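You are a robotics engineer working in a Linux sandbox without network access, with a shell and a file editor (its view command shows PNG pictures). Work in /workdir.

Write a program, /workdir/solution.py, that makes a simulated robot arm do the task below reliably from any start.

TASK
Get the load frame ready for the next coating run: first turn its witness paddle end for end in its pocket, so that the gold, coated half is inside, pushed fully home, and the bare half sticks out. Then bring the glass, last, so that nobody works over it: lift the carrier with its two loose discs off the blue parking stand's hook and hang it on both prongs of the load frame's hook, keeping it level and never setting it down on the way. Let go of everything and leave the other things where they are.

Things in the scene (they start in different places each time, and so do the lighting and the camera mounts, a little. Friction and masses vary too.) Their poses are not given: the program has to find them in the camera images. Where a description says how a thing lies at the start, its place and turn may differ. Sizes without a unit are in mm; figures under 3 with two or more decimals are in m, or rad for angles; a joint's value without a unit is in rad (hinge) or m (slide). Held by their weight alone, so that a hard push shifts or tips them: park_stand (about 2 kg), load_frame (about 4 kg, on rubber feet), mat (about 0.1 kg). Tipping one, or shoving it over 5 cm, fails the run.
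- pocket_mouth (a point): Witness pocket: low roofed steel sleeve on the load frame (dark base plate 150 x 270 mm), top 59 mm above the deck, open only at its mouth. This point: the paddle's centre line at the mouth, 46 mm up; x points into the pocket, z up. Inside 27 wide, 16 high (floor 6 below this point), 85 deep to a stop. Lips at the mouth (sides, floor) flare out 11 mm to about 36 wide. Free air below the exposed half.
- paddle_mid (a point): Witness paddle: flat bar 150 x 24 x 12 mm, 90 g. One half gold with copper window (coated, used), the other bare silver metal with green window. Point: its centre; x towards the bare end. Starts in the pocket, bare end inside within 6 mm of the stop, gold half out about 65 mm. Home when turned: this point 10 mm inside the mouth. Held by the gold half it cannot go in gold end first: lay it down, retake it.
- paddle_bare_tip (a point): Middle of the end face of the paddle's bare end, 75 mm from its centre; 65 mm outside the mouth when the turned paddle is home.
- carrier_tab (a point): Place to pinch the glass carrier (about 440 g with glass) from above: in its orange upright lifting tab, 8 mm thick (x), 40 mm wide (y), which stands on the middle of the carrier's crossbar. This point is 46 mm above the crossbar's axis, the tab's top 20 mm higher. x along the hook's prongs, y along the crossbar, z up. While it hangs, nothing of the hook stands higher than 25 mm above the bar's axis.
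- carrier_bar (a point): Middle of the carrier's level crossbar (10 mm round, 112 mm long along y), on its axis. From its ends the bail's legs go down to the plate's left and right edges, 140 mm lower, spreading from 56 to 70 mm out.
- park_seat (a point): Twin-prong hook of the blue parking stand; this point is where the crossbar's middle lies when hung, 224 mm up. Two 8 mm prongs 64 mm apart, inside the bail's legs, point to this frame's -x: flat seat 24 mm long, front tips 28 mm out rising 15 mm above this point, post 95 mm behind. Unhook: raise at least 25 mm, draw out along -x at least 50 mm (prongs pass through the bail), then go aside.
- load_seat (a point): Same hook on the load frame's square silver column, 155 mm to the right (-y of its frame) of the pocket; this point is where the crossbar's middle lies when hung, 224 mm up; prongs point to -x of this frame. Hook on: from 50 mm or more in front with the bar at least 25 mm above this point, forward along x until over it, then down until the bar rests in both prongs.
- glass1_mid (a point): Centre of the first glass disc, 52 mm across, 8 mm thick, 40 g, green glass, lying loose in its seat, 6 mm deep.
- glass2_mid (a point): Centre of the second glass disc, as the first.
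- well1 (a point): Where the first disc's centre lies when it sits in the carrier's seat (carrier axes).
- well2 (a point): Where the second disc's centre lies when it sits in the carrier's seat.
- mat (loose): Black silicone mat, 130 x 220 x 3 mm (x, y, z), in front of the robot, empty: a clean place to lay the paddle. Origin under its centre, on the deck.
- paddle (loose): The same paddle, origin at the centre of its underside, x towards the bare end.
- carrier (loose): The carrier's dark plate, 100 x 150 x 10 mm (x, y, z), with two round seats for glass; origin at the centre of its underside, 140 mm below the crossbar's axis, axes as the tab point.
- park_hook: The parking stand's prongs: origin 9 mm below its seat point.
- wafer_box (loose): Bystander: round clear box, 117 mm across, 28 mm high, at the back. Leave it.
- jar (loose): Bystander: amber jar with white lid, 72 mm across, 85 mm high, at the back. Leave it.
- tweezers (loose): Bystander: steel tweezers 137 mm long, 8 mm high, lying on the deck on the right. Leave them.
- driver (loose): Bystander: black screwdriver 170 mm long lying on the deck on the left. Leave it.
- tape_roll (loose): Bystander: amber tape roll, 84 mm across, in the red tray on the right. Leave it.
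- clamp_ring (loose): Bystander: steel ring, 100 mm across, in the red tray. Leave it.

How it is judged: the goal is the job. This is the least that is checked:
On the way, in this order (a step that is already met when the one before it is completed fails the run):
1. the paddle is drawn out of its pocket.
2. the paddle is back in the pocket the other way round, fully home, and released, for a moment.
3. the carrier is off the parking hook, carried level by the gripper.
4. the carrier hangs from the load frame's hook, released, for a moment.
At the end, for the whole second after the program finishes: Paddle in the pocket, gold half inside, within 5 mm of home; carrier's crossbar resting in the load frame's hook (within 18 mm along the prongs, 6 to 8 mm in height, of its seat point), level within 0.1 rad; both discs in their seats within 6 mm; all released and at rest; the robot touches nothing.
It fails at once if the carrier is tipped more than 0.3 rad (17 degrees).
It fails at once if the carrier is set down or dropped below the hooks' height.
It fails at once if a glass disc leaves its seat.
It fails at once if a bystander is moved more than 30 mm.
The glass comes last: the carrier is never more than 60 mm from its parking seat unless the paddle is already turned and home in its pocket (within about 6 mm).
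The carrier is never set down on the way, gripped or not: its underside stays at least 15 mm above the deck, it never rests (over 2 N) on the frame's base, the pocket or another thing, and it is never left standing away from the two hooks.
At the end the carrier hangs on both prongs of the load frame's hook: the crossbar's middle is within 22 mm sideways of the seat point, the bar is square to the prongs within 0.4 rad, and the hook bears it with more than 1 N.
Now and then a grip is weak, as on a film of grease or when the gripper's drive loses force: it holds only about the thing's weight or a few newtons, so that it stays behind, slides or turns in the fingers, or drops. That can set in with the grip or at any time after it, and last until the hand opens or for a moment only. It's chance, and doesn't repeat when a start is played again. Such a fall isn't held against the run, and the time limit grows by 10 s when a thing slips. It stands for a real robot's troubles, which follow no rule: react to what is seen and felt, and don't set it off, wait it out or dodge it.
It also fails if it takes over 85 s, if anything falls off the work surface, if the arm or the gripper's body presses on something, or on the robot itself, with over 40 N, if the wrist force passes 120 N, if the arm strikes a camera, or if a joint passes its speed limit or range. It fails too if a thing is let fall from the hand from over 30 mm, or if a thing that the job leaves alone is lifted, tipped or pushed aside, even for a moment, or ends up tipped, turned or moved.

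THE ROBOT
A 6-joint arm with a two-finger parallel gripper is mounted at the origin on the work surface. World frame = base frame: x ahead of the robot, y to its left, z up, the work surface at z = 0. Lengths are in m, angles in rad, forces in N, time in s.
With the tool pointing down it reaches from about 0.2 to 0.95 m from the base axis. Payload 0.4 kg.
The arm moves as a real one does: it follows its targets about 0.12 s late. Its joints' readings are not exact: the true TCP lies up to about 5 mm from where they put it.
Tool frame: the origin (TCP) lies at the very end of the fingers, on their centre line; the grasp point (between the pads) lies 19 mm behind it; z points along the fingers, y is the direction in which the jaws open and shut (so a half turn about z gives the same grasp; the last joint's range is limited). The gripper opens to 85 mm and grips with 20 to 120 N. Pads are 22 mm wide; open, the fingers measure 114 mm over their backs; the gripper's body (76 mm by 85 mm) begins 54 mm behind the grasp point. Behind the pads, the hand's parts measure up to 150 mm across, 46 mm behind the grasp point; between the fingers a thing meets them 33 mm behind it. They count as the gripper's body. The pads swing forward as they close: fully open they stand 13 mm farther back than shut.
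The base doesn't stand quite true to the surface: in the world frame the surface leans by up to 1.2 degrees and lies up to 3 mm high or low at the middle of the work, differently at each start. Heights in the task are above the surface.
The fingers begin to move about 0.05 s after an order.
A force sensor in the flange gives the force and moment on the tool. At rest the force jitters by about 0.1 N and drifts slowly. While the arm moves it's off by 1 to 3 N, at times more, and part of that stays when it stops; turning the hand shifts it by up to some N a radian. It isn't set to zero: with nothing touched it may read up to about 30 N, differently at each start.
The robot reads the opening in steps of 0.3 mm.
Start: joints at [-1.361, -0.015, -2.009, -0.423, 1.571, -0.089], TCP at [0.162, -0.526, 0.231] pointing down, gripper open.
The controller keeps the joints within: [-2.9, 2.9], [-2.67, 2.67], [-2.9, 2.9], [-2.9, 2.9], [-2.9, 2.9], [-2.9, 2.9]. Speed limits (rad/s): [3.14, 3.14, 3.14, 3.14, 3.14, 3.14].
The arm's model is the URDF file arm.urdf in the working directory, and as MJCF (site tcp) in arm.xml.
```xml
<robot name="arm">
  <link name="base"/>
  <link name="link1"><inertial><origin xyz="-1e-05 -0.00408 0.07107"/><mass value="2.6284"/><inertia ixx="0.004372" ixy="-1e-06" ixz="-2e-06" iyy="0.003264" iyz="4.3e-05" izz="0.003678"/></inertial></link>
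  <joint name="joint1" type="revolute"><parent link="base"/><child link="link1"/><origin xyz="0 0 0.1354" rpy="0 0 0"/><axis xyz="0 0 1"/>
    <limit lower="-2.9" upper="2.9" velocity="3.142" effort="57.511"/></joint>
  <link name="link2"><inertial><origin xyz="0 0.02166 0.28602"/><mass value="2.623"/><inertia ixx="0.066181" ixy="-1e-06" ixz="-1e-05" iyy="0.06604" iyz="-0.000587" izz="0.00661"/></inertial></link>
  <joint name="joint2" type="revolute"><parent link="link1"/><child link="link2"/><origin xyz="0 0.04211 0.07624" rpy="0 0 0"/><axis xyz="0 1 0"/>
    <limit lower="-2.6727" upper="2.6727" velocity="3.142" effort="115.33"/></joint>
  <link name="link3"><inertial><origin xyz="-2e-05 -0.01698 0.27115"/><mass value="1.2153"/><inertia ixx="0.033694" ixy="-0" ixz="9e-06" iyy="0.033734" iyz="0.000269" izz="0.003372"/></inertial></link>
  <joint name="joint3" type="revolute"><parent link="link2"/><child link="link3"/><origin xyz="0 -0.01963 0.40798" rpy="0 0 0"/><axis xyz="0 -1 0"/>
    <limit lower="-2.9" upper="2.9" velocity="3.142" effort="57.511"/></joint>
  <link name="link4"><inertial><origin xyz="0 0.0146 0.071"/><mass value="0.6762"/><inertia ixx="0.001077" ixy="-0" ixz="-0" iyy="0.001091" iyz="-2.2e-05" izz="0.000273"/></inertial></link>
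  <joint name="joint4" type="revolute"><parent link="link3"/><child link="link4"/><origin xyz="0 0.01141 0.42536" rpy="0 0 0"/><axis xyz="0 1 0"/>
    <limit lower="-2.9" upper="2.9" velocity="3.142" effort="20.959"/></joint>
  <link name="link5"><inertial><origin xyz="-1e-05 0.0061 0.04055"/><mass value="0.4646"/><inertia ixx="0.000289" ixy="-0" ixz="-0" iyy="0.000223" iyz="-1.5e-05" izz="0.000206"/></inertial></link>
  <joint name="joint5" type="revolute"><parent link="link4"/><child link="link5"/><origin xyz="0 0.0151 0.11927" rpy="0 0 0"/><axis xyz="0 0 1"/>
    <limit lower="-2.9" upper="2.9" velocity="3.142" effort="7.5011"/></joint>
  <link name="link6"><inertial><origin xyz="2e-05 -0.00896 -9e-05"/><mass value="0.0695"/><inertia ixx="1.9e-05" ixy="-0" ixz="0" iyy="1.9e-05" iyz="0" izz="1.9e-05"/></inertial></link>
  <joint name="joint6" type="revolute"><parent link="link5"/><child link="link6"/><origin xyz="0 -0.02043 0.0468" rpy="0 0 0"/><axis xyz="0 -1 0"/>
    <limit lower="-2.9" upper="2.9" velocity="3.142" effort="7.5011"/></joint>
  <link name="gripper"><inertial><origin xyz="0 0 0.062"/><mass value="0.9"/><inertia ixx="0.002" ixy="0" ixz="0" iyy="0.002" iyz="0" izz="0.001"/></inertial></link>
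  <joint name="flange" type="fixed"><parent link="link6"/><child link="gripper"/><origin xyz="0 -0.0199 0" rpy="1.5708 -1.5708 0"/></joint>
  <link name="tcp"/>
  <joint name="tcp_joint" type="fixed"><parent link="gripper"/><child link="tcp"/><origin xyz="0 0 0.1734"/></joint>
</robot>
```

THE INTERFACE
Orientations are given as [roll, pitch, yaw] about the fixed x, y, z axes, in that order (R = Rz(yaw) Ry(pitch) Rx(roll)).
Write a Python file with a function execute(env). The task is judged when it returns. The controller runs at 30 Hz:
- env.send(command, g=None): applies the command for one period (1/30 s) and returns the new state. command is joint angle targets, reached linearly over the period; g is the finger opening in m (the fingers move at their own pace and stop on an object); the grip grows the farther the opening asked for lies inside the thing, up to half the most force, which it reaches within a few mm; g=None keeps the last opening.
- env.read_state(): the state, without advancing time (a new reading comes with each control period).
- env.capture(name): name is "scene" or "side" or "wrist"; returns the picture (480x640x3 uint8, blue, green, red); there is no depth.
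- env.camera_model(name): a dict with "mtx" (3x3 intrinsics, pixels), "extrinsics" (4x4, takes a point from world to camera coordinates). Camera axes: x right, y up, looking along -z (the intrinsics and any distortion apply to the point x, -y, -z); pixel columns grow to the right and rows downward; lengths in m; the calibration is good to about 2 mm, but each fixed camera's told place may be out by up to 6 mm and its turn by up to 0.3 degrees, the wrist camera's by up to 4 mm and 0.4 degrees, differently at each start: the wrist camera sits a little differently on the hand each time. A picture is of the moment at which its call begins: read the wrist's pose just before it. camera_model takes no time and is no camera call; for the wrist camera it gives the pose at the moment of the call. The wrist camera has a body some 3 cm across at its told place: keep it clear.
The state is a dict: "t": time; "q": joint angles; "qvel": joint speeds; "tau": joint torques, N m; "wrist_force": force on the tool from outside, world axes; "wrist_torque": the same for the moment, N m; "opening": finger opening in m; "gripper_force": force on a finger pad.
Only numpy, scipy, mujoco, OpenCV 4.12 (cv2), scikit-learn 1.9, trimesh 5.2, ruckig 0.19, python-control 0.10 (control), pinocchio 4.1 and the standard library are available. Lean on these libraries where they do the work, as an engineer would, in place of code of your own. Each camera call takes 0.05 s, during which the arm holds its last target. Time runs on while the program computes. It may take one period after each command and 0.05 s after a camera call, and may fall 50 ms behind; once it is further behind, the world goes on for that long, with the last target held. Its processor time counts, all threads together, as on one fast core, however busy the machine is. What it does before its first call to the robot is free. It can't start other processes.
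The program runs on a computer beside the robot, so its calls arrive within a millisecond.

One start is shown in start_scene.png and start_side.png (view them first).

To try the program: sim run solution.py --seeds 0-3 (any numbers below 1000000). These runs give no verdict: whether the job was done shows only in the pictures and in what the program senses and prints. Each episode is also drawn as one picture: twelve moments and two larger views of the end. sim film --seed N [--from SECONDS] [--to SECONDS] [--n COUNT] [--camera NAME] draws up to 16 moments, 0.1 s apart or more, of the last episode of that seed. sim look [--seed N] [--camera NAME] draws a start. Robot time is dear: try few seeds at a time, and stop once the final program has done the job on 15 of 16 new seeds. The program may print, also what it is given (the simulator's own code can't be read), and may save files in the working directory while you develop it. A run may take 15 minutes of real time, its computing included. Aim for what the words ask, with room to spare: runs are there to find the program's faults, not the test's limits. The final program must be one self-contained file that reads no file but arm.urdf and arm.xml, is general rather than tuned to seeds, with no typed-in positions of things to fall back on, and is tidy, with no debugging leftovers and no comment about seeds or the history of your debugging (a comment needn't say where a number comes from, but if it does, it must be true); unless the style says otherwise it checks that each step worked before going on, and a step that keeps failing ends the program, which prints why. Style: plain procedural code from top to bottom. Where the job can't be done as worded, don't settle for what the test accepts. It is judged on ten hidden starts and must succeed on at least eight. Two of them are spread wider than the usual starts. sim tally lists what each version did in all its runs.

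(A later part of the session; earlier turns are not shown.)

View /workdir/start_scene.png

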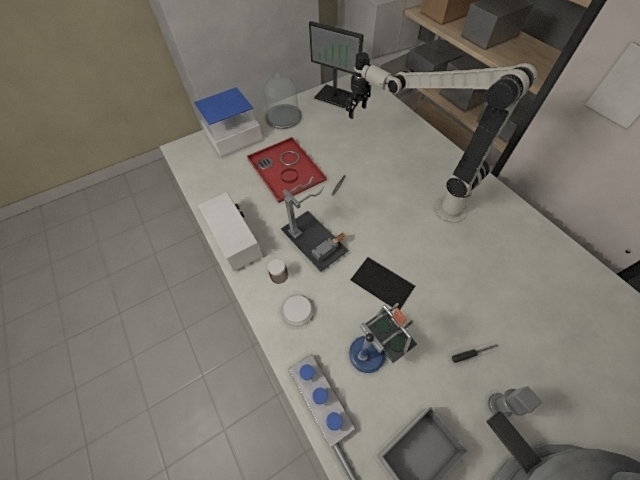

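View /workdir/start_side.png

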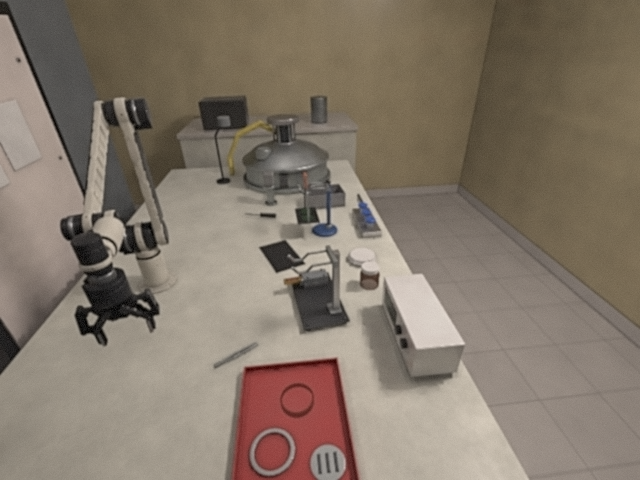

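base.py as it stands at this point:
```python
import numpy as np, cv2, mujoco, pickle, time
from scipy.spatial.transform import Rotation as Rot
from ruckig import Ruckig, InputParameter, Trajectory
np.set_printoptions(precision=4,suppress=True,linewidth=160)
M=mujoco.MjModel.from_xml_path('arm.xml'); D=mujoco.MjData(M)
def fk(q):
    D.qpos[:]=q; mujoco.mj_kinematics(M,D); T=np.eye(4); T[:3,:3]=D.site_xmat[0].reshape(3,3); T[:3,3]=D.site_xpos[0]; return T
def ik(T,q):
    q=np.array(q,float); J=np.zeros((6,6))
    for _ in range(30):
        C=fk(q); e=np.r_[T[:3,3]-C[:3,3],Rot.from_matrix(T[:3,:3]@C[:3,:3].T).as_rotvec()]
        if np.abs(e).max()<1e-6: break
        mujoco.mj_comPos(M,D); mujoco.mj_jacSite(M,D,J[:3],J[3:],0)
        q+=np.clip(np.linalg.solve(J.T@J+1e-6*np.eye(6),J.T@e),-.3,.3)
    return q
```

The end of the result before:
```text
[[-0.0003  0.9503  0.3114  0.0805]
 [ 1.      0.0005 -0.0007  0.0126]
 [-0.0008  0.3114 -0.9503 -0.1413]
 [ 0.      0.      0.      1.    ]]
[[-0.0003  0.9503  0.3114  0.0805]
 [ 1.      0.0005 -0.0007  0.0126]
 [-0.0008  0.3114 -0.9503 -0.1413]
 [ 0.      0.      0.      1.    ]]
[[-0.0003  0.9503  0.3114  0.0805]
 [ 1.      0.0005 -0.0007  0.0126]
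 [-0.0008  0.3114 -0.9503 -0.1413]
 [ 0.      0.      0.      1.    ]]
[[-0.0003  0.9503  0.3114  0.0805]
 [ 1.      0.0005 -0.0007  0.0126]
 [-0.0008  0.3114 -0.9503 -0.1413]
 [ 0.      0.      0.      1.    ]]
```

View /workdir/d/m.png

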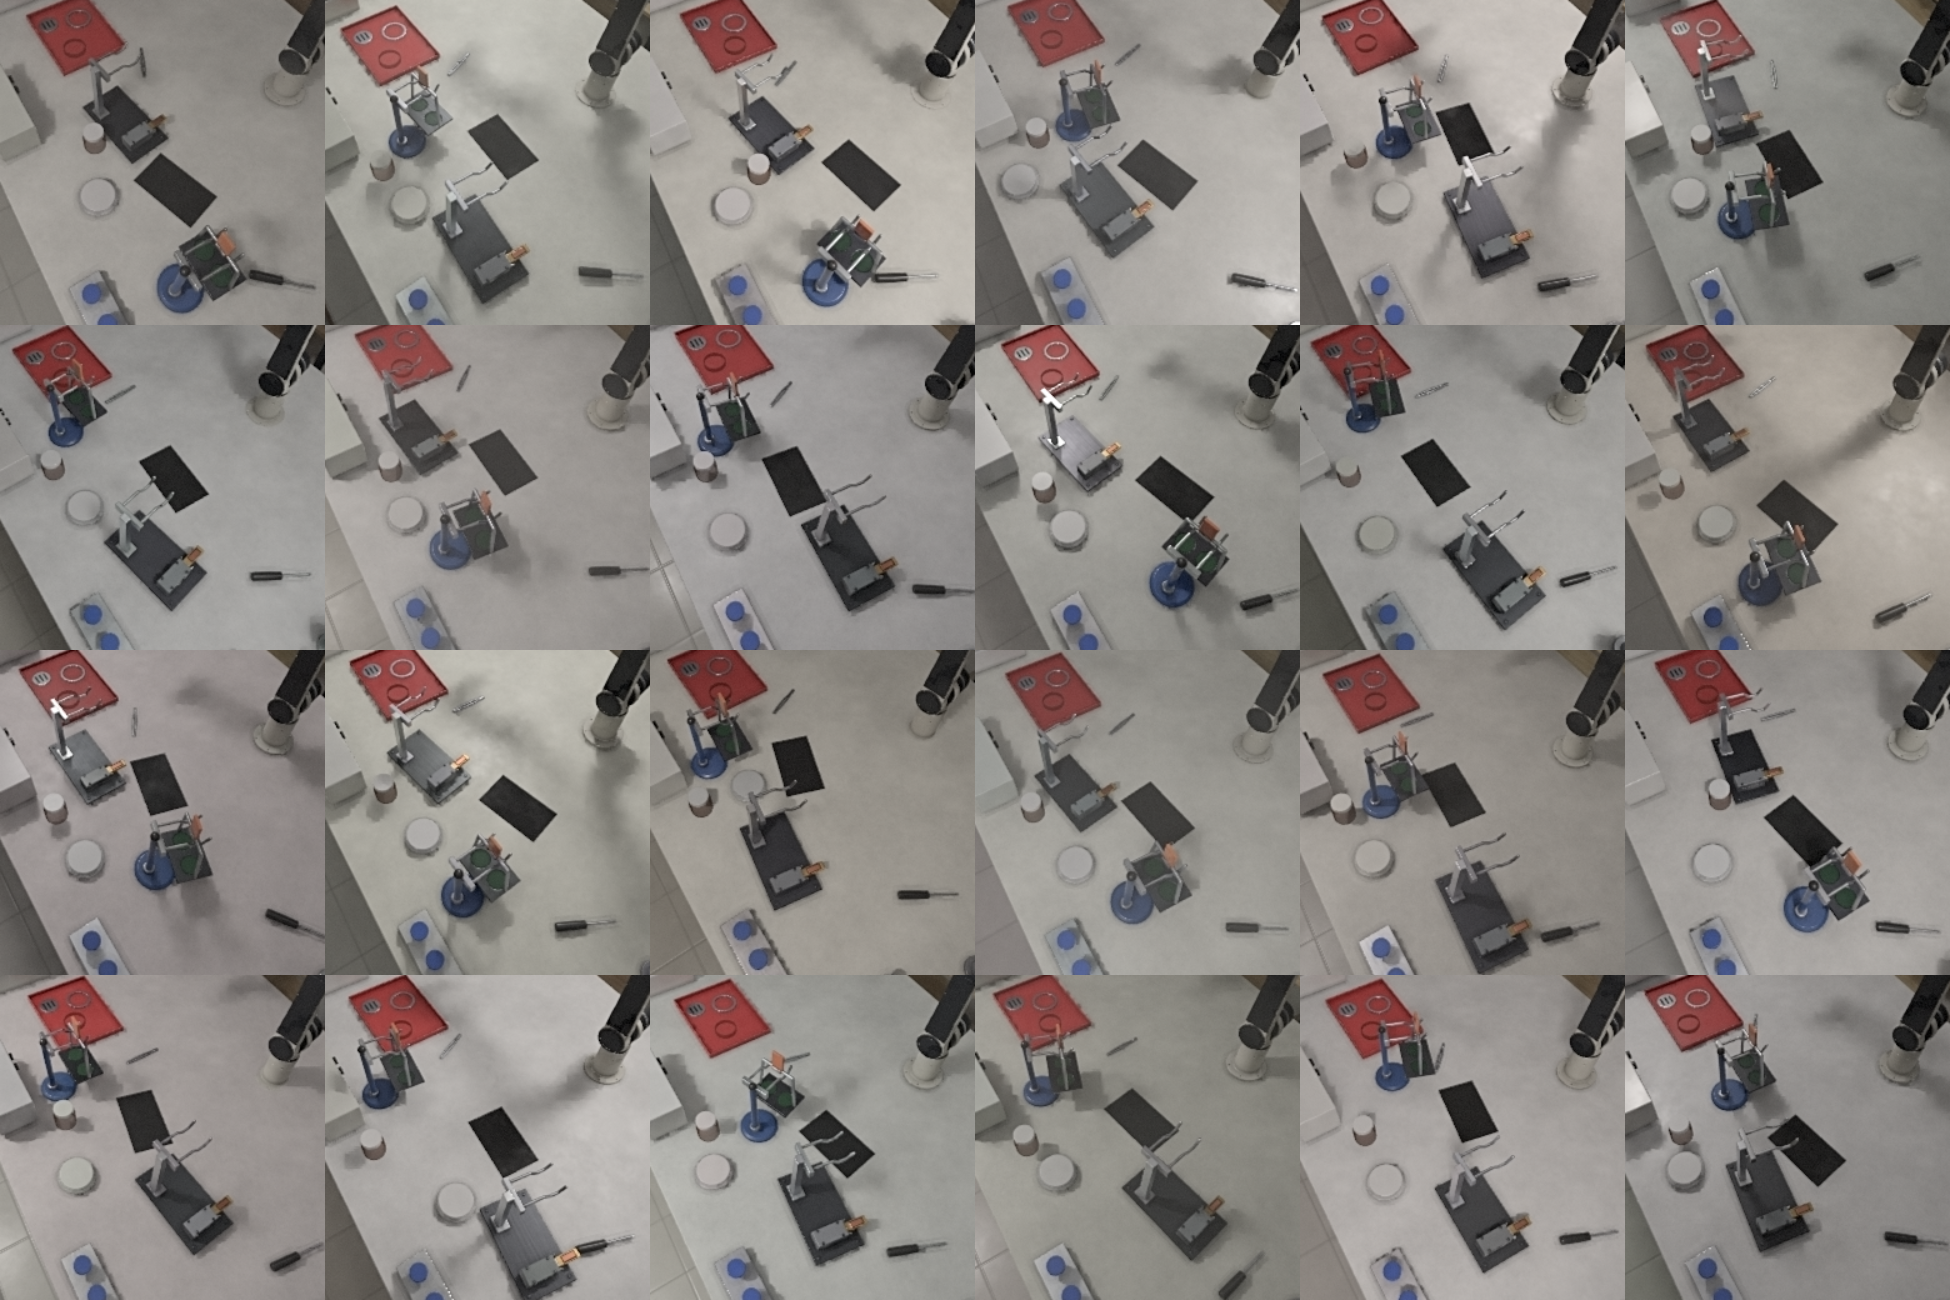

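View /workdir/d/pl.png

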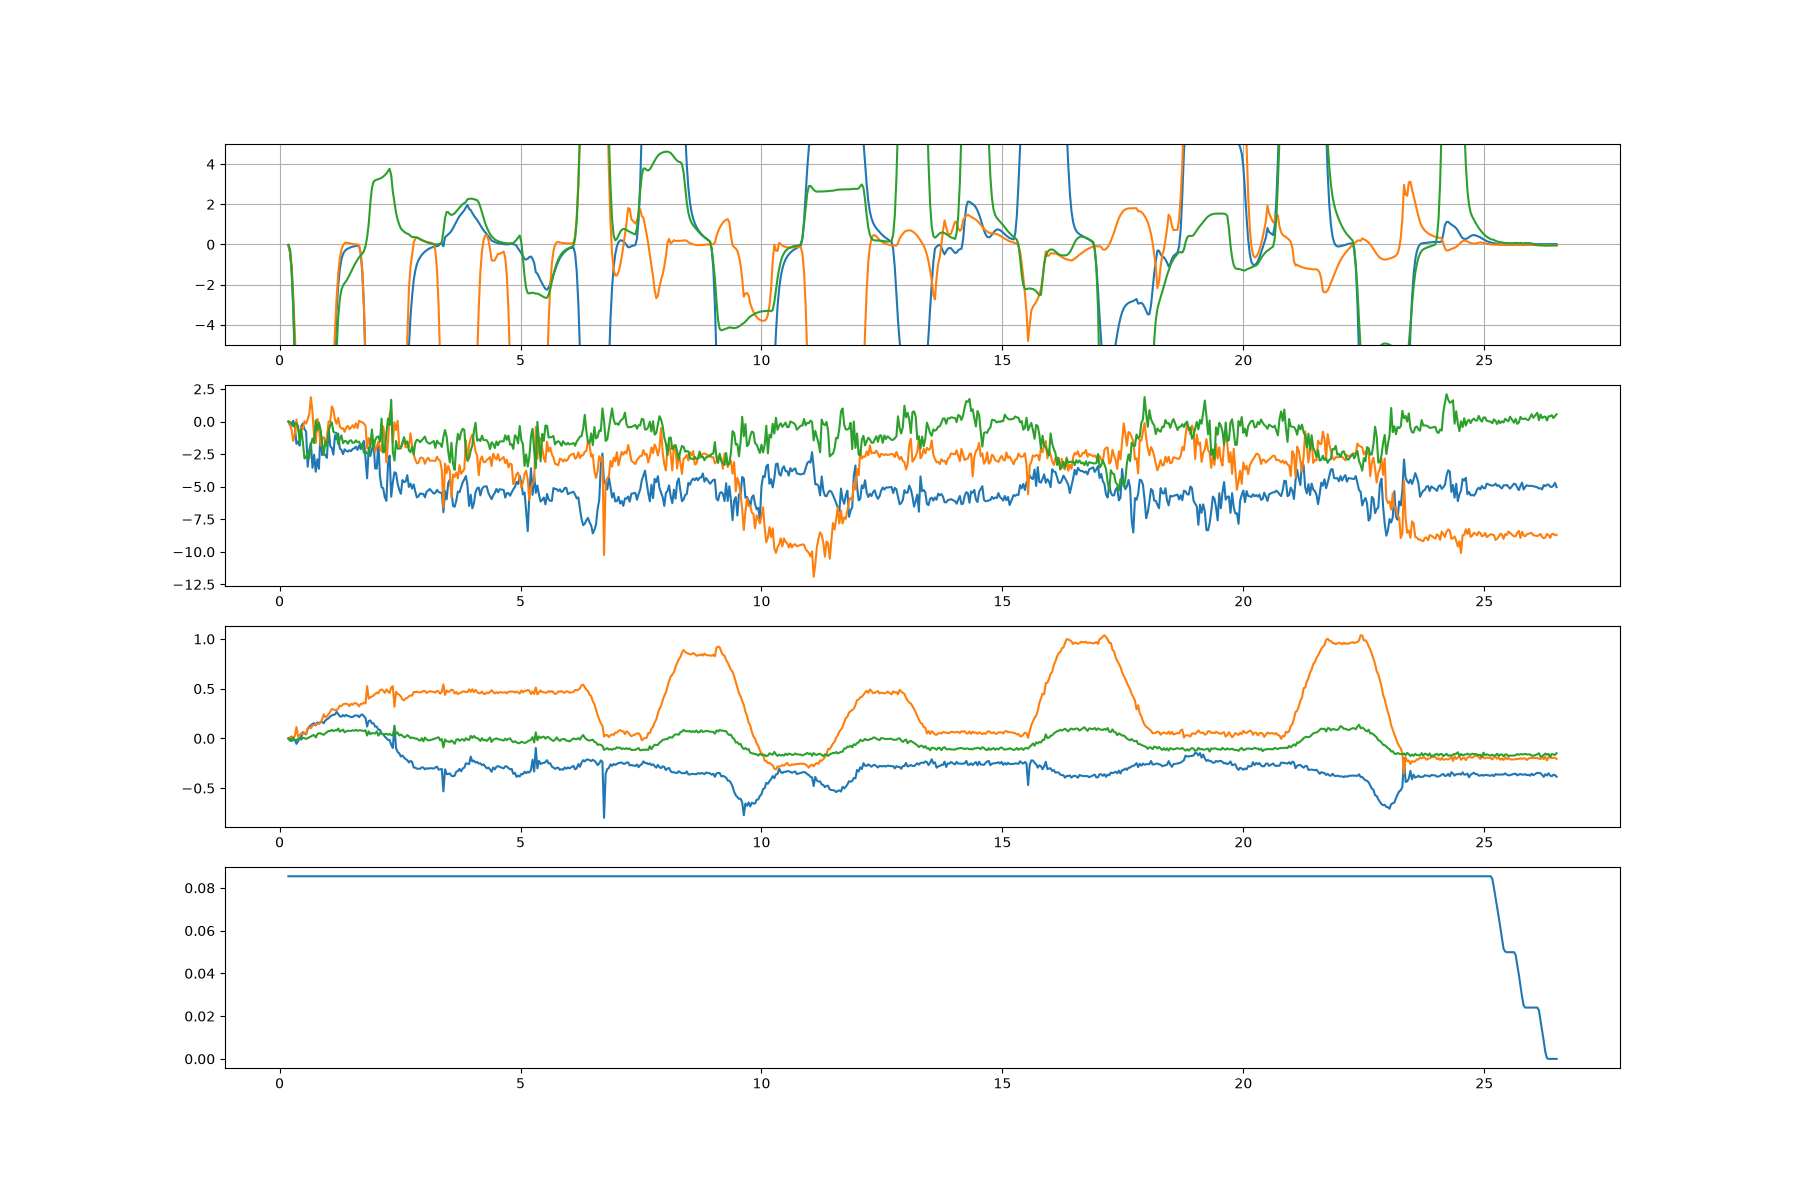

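```bash
cd /workdir; cat > tri.py <<'E'
from base import *
S,L=pickle.load(open('d/p2.pk','rb'));S=S[3:]
def ray(s,uv):
    C=np.linalg.inv(s['E']);r=np.linalg.inv(s['K'])@[*uv,1];r=C[:3,:3]@(r*[1,-1,-1]);return C[:3,3],r/np.linalg.norm(r)
def tri(o):
    A=0;b=0
    for k,uv in o.items():
        c,r=ray(S[k],uv);P=np.eye(3)-np.outer(r,r);A=A+P;b=b+P@c
    return np.linalg.solve(A,b)
P=dict(pFL={6:(246,236),7:(220,203),8:(182,254),2:(227,160),1:(56,161)},pFR={7:(631,166),2:(453,140),0:(117,141),1:(284,141),5:(307,224)},pBL={6:(233,78),2:(217,34),1:(43,35),4:(91,121)},
rFL={6:(276,187),7:(256,145),8:(227,182),9:(248,96)},rFR={6:(326,184),7:(335,140),8:(347,173),9:(338,90)},rBL={6:(265,80),1:(54,33),4:(108,113)},
tL={2:(421,123),3:(242,223),5:(249,184),1:(151,123),4:(240,161)},tR={2:(508,114),3:(359,211),5:(266,293),1:(236,116),4:(353,151)},
gL={6:(293,265),7:(287,257),8:(278,339)},gR={6:(321,264),7:(327,254),8:(333,335)})
P={k:tri(v) for k,v in P.items()}
y=P['pFL']-P['pFR'];a=np.arctan2(y[1],y[0])-np.pi/2;R=Rot.from_euler('z',a).as_matrix();o=(P['rFL']+P['rFR'])/2;o[2]=0
print(o,a)
for k,v in P.items():print(k,R.T@(v-o)*1e3)
P=dict(ball={0:(405,124),12:(361,26),13:(462,251),14:(503,297)},t1={0:(312,287),12:(262,181),13:(251,193),14:(233,224)},t2={0:(392,309),12:(358,207),13:(253,288),14:(238,339)},
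c1={0:(263,275),13:(248,104),14:(236,108),1:(451,274)},c2={0:(289,184),13:(362,106),14:(371,110),1:(473,184)},c3={0:(401,315),13:(251,264),14:(242,293)},tab1={12:(286,92),13:(294,233),14:(287,284)},tab2={12:(350,101),13:(293,300),14:(287,369)})
P={k:tri(v) for k,v in P.items()}
y=P['c1']-P['c3'];a=np.arctan2(y[1],y[0])-np.pi/2;R=Rot.from_euler('z',a).as_matrix();o=(P['c2']+P['c3'])/2;o[2]=0
print(o,a)
for k,v in P.items():print(k,R.T@(v-o)*1e3)
cv2.imwrite('d/z.png',np.vstack([np.hstack([cv2.resize(S[8]['img'][100:360,180:420],None,fx=3,fy=3),cv2.resize(S[9]['img'][0:260,180:420],None,fx=3,fy=3)]),cv2.resize((255*(S[8]['img'][320:480,20:500]/255)**.5).astype('u1'),None,fx=3,fy=3)]))
E
python tri.py
```

View /workdir/d/z.png

```text
[0.6442 0.2356 0.    ] 0.09007351614628734
pFL [-39.3806  57.0096  23.0568]
pFR [ -39.3806 -212.5723   20.7938]
pBL [107.0159  55.5857  26.8675]
rFL [ 0.5121 21.7672 64.3402]
rFR [ -0.5121 -21.7672  64.9217]
rBL [90.5771 23.2904 65.249 ]
tL [ -59.0862 -124.4311  240.7295]
tR [ -58.4249 -188.332   240.5806]
gL [-68.9869  12.7457  56.7587]
gR [-70.1625 -11.3528  54.9803]
[ 0.4987 -0.2464  0.    ] -0.27493924635805067
ball [ 99.8315  -6.0136 250.7115]
t1 [-32.4998  26.6612 237.0138]
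t2 [-32.9821 -37.4    236.3863]
c1 [-51.1697  74.4381  84.0152]
c2 [51.1697 73.5392 70.3871]
c3 [-51.1697 -73.5392  98.9001]
tab1 [ -2.4359  17.4223 291.9888]
tab2 [ -2.6747 -19.1037 296.3834]
```

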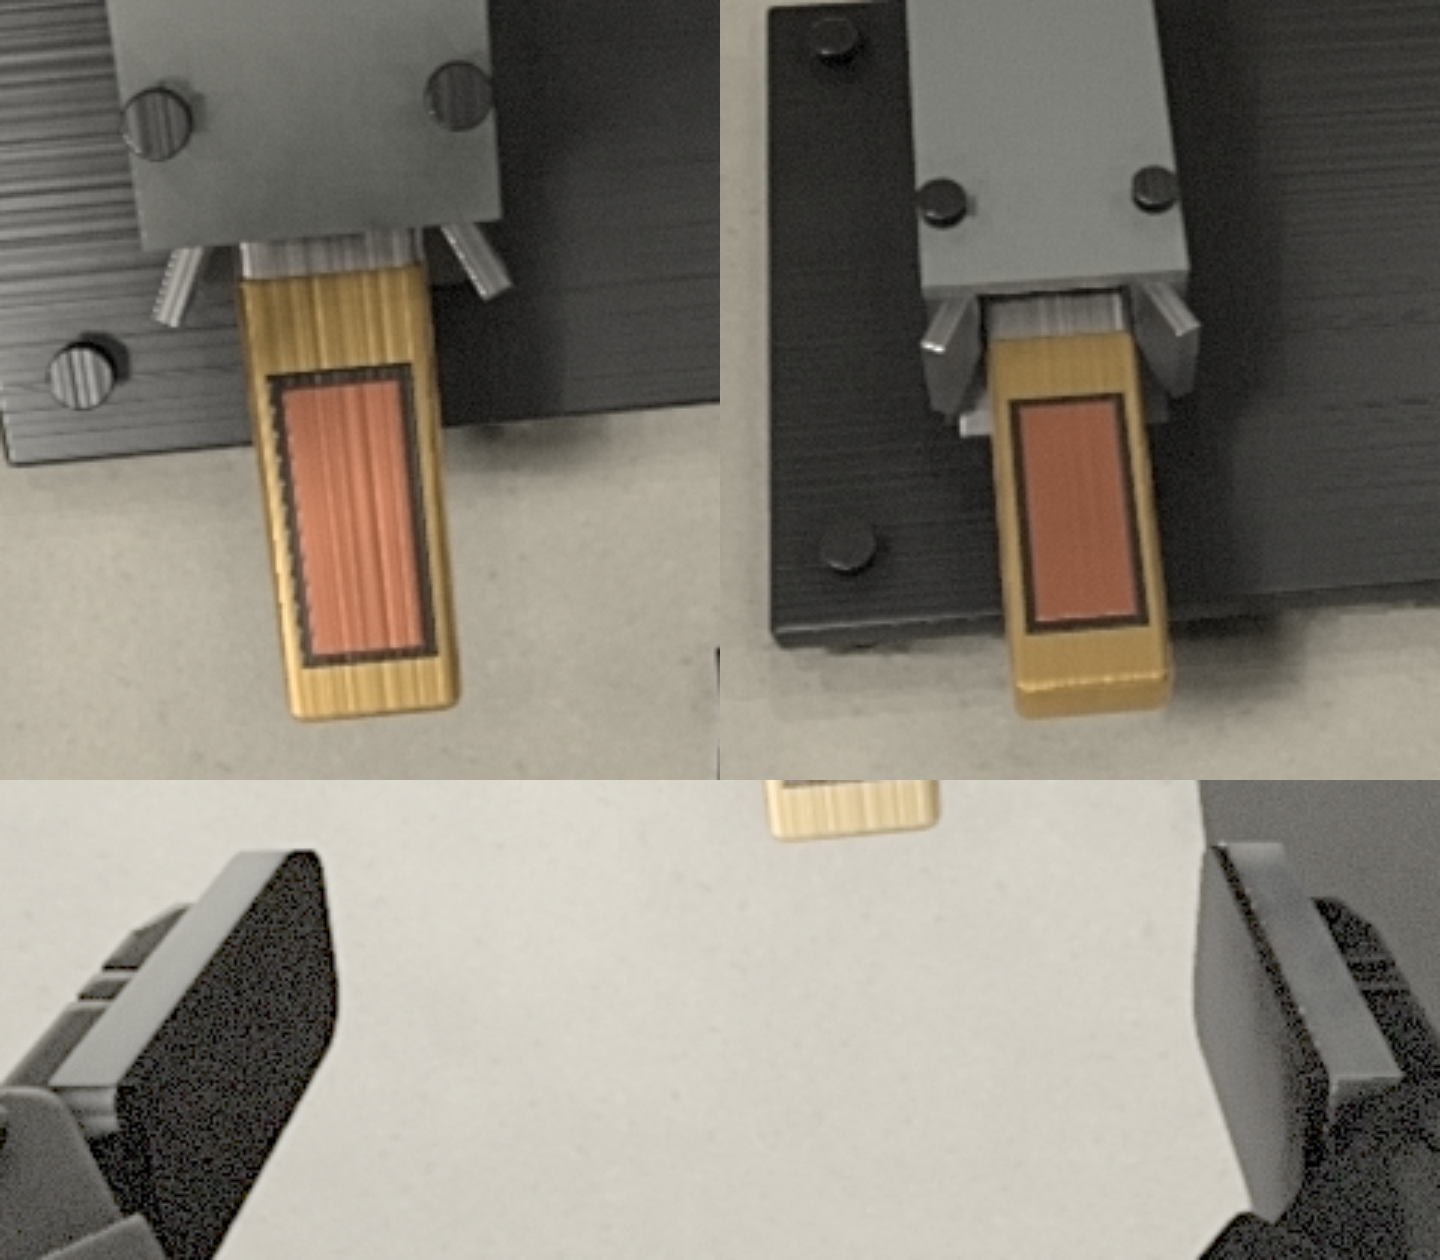

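```bash
cd /workdir; cat > vis.py <<'E'
from base import *
from scipy.optimize import least_squares
def pose(x=0,y=0,z=0,roll=0,pitch=0,yaw=0):
    T=np.eye(4);T[:3,:3]=Rot.from_euler('xyz',[roll,pitch,yaw]).as_matrix();T[:3,3]=x,y,z;return T
def apply(T,p): return np.asarray(p)@T[:3,:3].T+T[:3,3]
def mkview(s):
    f=s['img'].astype(np.float32);b,g,r=cv2.split(f);gray=(b+g+r)/3
    return dict(K=s['K'],cam=np.linalg.inv(s['E'])@np.diag([1,-1,-1,1]),q=s['q'],img=s['img'],light=gray,dark=-gray,warm=r-b,green=2*g-r-b,limit=330)
def project(v,p,cam=None,df=0):
    c=apply(np.linalg.inv(v['cam'] if cam is None else cam),p);return c[...,:2]/c[...,2:]*v['K'][0,0]*(1+df)+v['K'][:2,2]
def outline(lo,hi,eye):
    out=[];box=np.array([lo,hi],float)
    seen=np.array([eye<box[0],eye>box[1]])
    for a in range(3):
        b,c=(a+1)%3,(a+2)%3
        if hi[a]-lo[a]<1e-5: continue
        for i in(0,1):
            for j in(0,1):
                if seen[i,b]!=seen[j,c]:
                    e=box.copy();e[:,b]=box[i,b];e[:,c]=box[j,c];out.append((a,i,j,e))
    return out
def search(v,ch,a,b,mid,n,R):
    t=np.linspace(.08,.92,n)[:,None];p=a+(b-a)*t;d=(b-a)/np.linalg.norm(b-a);nr=np.array([-d[1],d[0]])
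    if nr@(mid-a)<0:nr=-nr
    o=np.arange(-R-1,R+1.1,.5)
    g=(p[:,None,None]+o[None,:,None,None]*nr+np.array([-1.5,0,1.5])[:,None]*d).astype(np.float32).reshape(n,-1,2)
    pr=cv2.remap(v['light' if ch=='any' else ch],g,None,cv2.INTER_LINEAR,borderMode=cv2.BORDER_REPLICATE).reshape(n,-1,3).mean(2)
    gr=pr[:,3:]-pr[:,:-3];oo=(o[3:]+o[:-3])/2
    if ch=='any':gr=abs(gr)
    k=np.clip(gr.argmax(1),1,len(oo)-2);i=np.arange(n);l,m,r=gr[i,k-1],gr[i,k],gr[i,k+1]
    off=oo[k]+.5*np.clip(.5*(l-r)/np.minimum(l-2*m+r,-1e-3),-1,1)
    ok=(m>6)&(m>=l)&(m>=r)&(p[:,0]>4)&(p[:,0]<635)&(p[:,1]>4)&(p[:,1]<v['limit'])
    return t[ok],p[ok]+off[ok,None]*nr,nr
E
cat > cal.py <<'E'
from vis import *
import sys
S,L=pickle.load(open('d/p2.pk','rb'));V=[mkview(s) for s in S[3:]]
MT=np.linalg.inv(fk(V[0]['q']))@V[0]['cam']
G=dict(px=(-40,5),py=(57,5),ptop=(17,5),pbot=(5,5),rl=(90,3),rw=(21.8,3),gl=(65,5),w0=(-66,3),w1=(-26,3),ww=(9.5,2),wb=(2,1),wz=(.4,.2),ge=(0,.5),
 tipx=(-57,10),hy=(-155,3),bx=(68,10),
 fx=(644,50),fy=(235.6,50),fz=(5,20),fr=(0,30),fp=(0,30),fyaw=(90,99),dx=(-5,9),dy=(0,2),dyaw=(0,30),
 mx=(500,50),my=(55,50),myaw=(165,300),cx=(498.7,50),cy=(-246.4,50),cyaw=(-275,300),cr=(0,10),cp=(0,20),cz=(0,2),tb=(26,15),df=(0,5),
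 **{f'c{i}':(0,3 if i<3 else 5) for i in range(6)},**{f'j{i}':(0,3) for i in range(6)})
names=list(G);x0=np.array([G[k][0] for k in names],float);sg=np.array([G[k][1] for k in names],float)
def model(x):
    g=type('g',(),dict(zip(names,x/1e3)))
    F=pose(g.fx,g.fy,g.fz,g.fr,g.fp,g.fyaw);P=F@pose(.010+g.dx,g.dy,.046,0,0,g.dyaw)
    n=F[:3,2]
    def on(x,y,yaw):
        T=F@pose(yaw=yaw-g.fyaw);T[:3,3]=x,y,g.fz-(n[0]*(x-g.fx)+n[1]*(y-g.fy))/n[2];return T
    Mt=on(g.mx,g.my,g.myaw);C=on(g.cx,g.cy,g.cyaw)@pose(0,0,.224+g.cz,g.cr,g.cp)
    z=.006+g.wz;b=g.wb;e=g.ge
    parts=[(F,[g.px,g.py-.27,g.pbot],[g.px+.15,g.py,g.ptop],'dark',range(12)),(F,[0,-g.rw,.059],[g.rl,g.rw,.059],'light',range(1,12)),
     (P,[-.075+e,-.012+e,-.006+e],[-.075+g.gl,.012-e,.006-e],'warm',(3,6,7,8,9)),(P,[g.w0,-g.ww,z],[g.w1,g.ww,z],'dark',(7,8,9)),(P,[g.w0+b,-g.ww+b,z],[g.w1-b,g.ww-b,z],'light',(7,8,9)),
     (Mt,[-.065,-.11,0],[.065,.11,.003],'dark',(0,1,2,3,4,5,6,7,10)),(C,[-.05,-.075,-.14],[.05,.075,-.13],'dark',(0,11,12,13,14)),(C,[-.004,-.02,g.tb],[.004,.02,.066],'warm',(12,13,14))]
    cams=[fk(v['q']+x[-6:]/1e3)@pose(*x[-12:-9]/1e3)@MT@pose(0,0,0,*x[-9:-6]/1e3) for v in V]
    return parts,cams,g,F,P,C
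def edge(lo,hi,a,i,j):
    box=np.array([lo,hi],float);e=box.copy();e[:,(a+1)%3]=box[i,(a+1)%3];e[:,(a+2)%3]=box[j,(a+2)%3];return e
x=x0.copy()
for R in(12,6,3,2,2):
    parts,cams,g,*_=model(x);obs=[]
    for pi,(T,lo,hi,ch,vs) in enumerate(parts):
        for k in vs:
            eye=apply(np.linalg.inv(T),cams[k][:3,3]);mid=project(V[k],apply(T,(np.array(lo)+hi)/2),cams[k],g.df)
            for a,i,j,e in outline(lo,hi,eye):
                A,B=project(V[k],apply(T,e),cams[k],g.df);n=int(np.linalg.norm(A-B)/6)
                if n<2:continue
                t,p,nr=search(V[k],ch,A,B,mid,n,min(R,3) if pi in(3,4) else R)
                if len(p):obs.append((pi,k,a,i,j,p))
    def res(x,raw=False):
        parts,cams,g,*_=model(x);r=[]
        for pi,k,a,i,j,p in obs:
            T,lo,hi=parts[pi][:3];A,B=project(V[k],apply(T,edge(lo,hi,a,i,j)),cams[k],g.df);d=(B-A)/np.linalg.norm(B-A);r.append((p-A)@[-d[1],d[0]])
        if raw:return r
        r=np.concatenate(r);return np.r_[np.arctan(r/(R/3))*R/3,(x-x0)/sg]
    x=least_squares(res,x,x_scale=sg,max_nfev=8).x;print(R,np.median(abs(np.concatenate(res(x,1)))))
print({k:round(float(a),2) for k,a in zip(names,x)})
parts,cams,g,F,P,C=model(x);pickle.dump((cams,g.df,F,P,C),open('d/cal.pk','wb'))
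I=[cv2.resize(v['img'],None,fx=1.5,fy=1.5) for v in V]
for (pi,k,a,i,j,p),r in zip(obs,res(x,1)):
    for u,e in zip(p,r):cv2.circle(I[k],tuple(((u+.5)*1.5).astype(int)),1,(0,255,0) if abs(e)<.6 else (0,0,255),-1)
cv2.imwrite('d/z.png',np.vstack([np.hstack([I[a][:520],I[b][:520]]) for a,b in((0,6),(8,9),(12,14))]))
E
time python cal.py
```

View /workdir/d/z.png

```text
12 0.3482670309922393
6 0.23967051834298755
3 0.2115272596739481
2 0.19875159297436695
2 0.1991467836170961
{'px': -35.72, 'py': 54.7, 'ptop': 16.33, 'pbot': 12.26, 'rl': 94.57, 'rw': 21.67, 'gl': 60.93, 'w0': -66.48, 'w1': -24.54, 'ww': 9.33, 'wb': 1.82, 'wz': 0.7, 'ge': 0.06, 'tipx': -57.0, 'hy': -155.0, 'bx': 68.0, 'fx': 643.91, 'fy': 235.87, 'fz': 6.75, 'fr': 12.91, 'fp': -8.85, 'fyaw': 85.37, 'dx': 0.61, 'dy': -0.12, 'dyaw': -2.94, 'mx': 517.77, 'my': 51.02, 'myaw': 171.22, 'cx': 500.64, 'cy': -244.97, 'cyaw': -291.49, 'cr': -10.44, 'cp': 4.99, 'cz': 1.65, 'tb': 7.35, 'df': -3.2, 'c0': 1.52, 'c1': -1.49, 'c2': 0.57, 'c3': 1.2, 'c4': 4.28, 'c5': 3.92, 'j0': 0.02, 'j1': 2.99, 'j2': 3.06, 'j3': -0.2, 'j4': -2.9, 'j5': 0.72}

real	0m17.247s
user	0m27.777s
sys	0m0.216s
```

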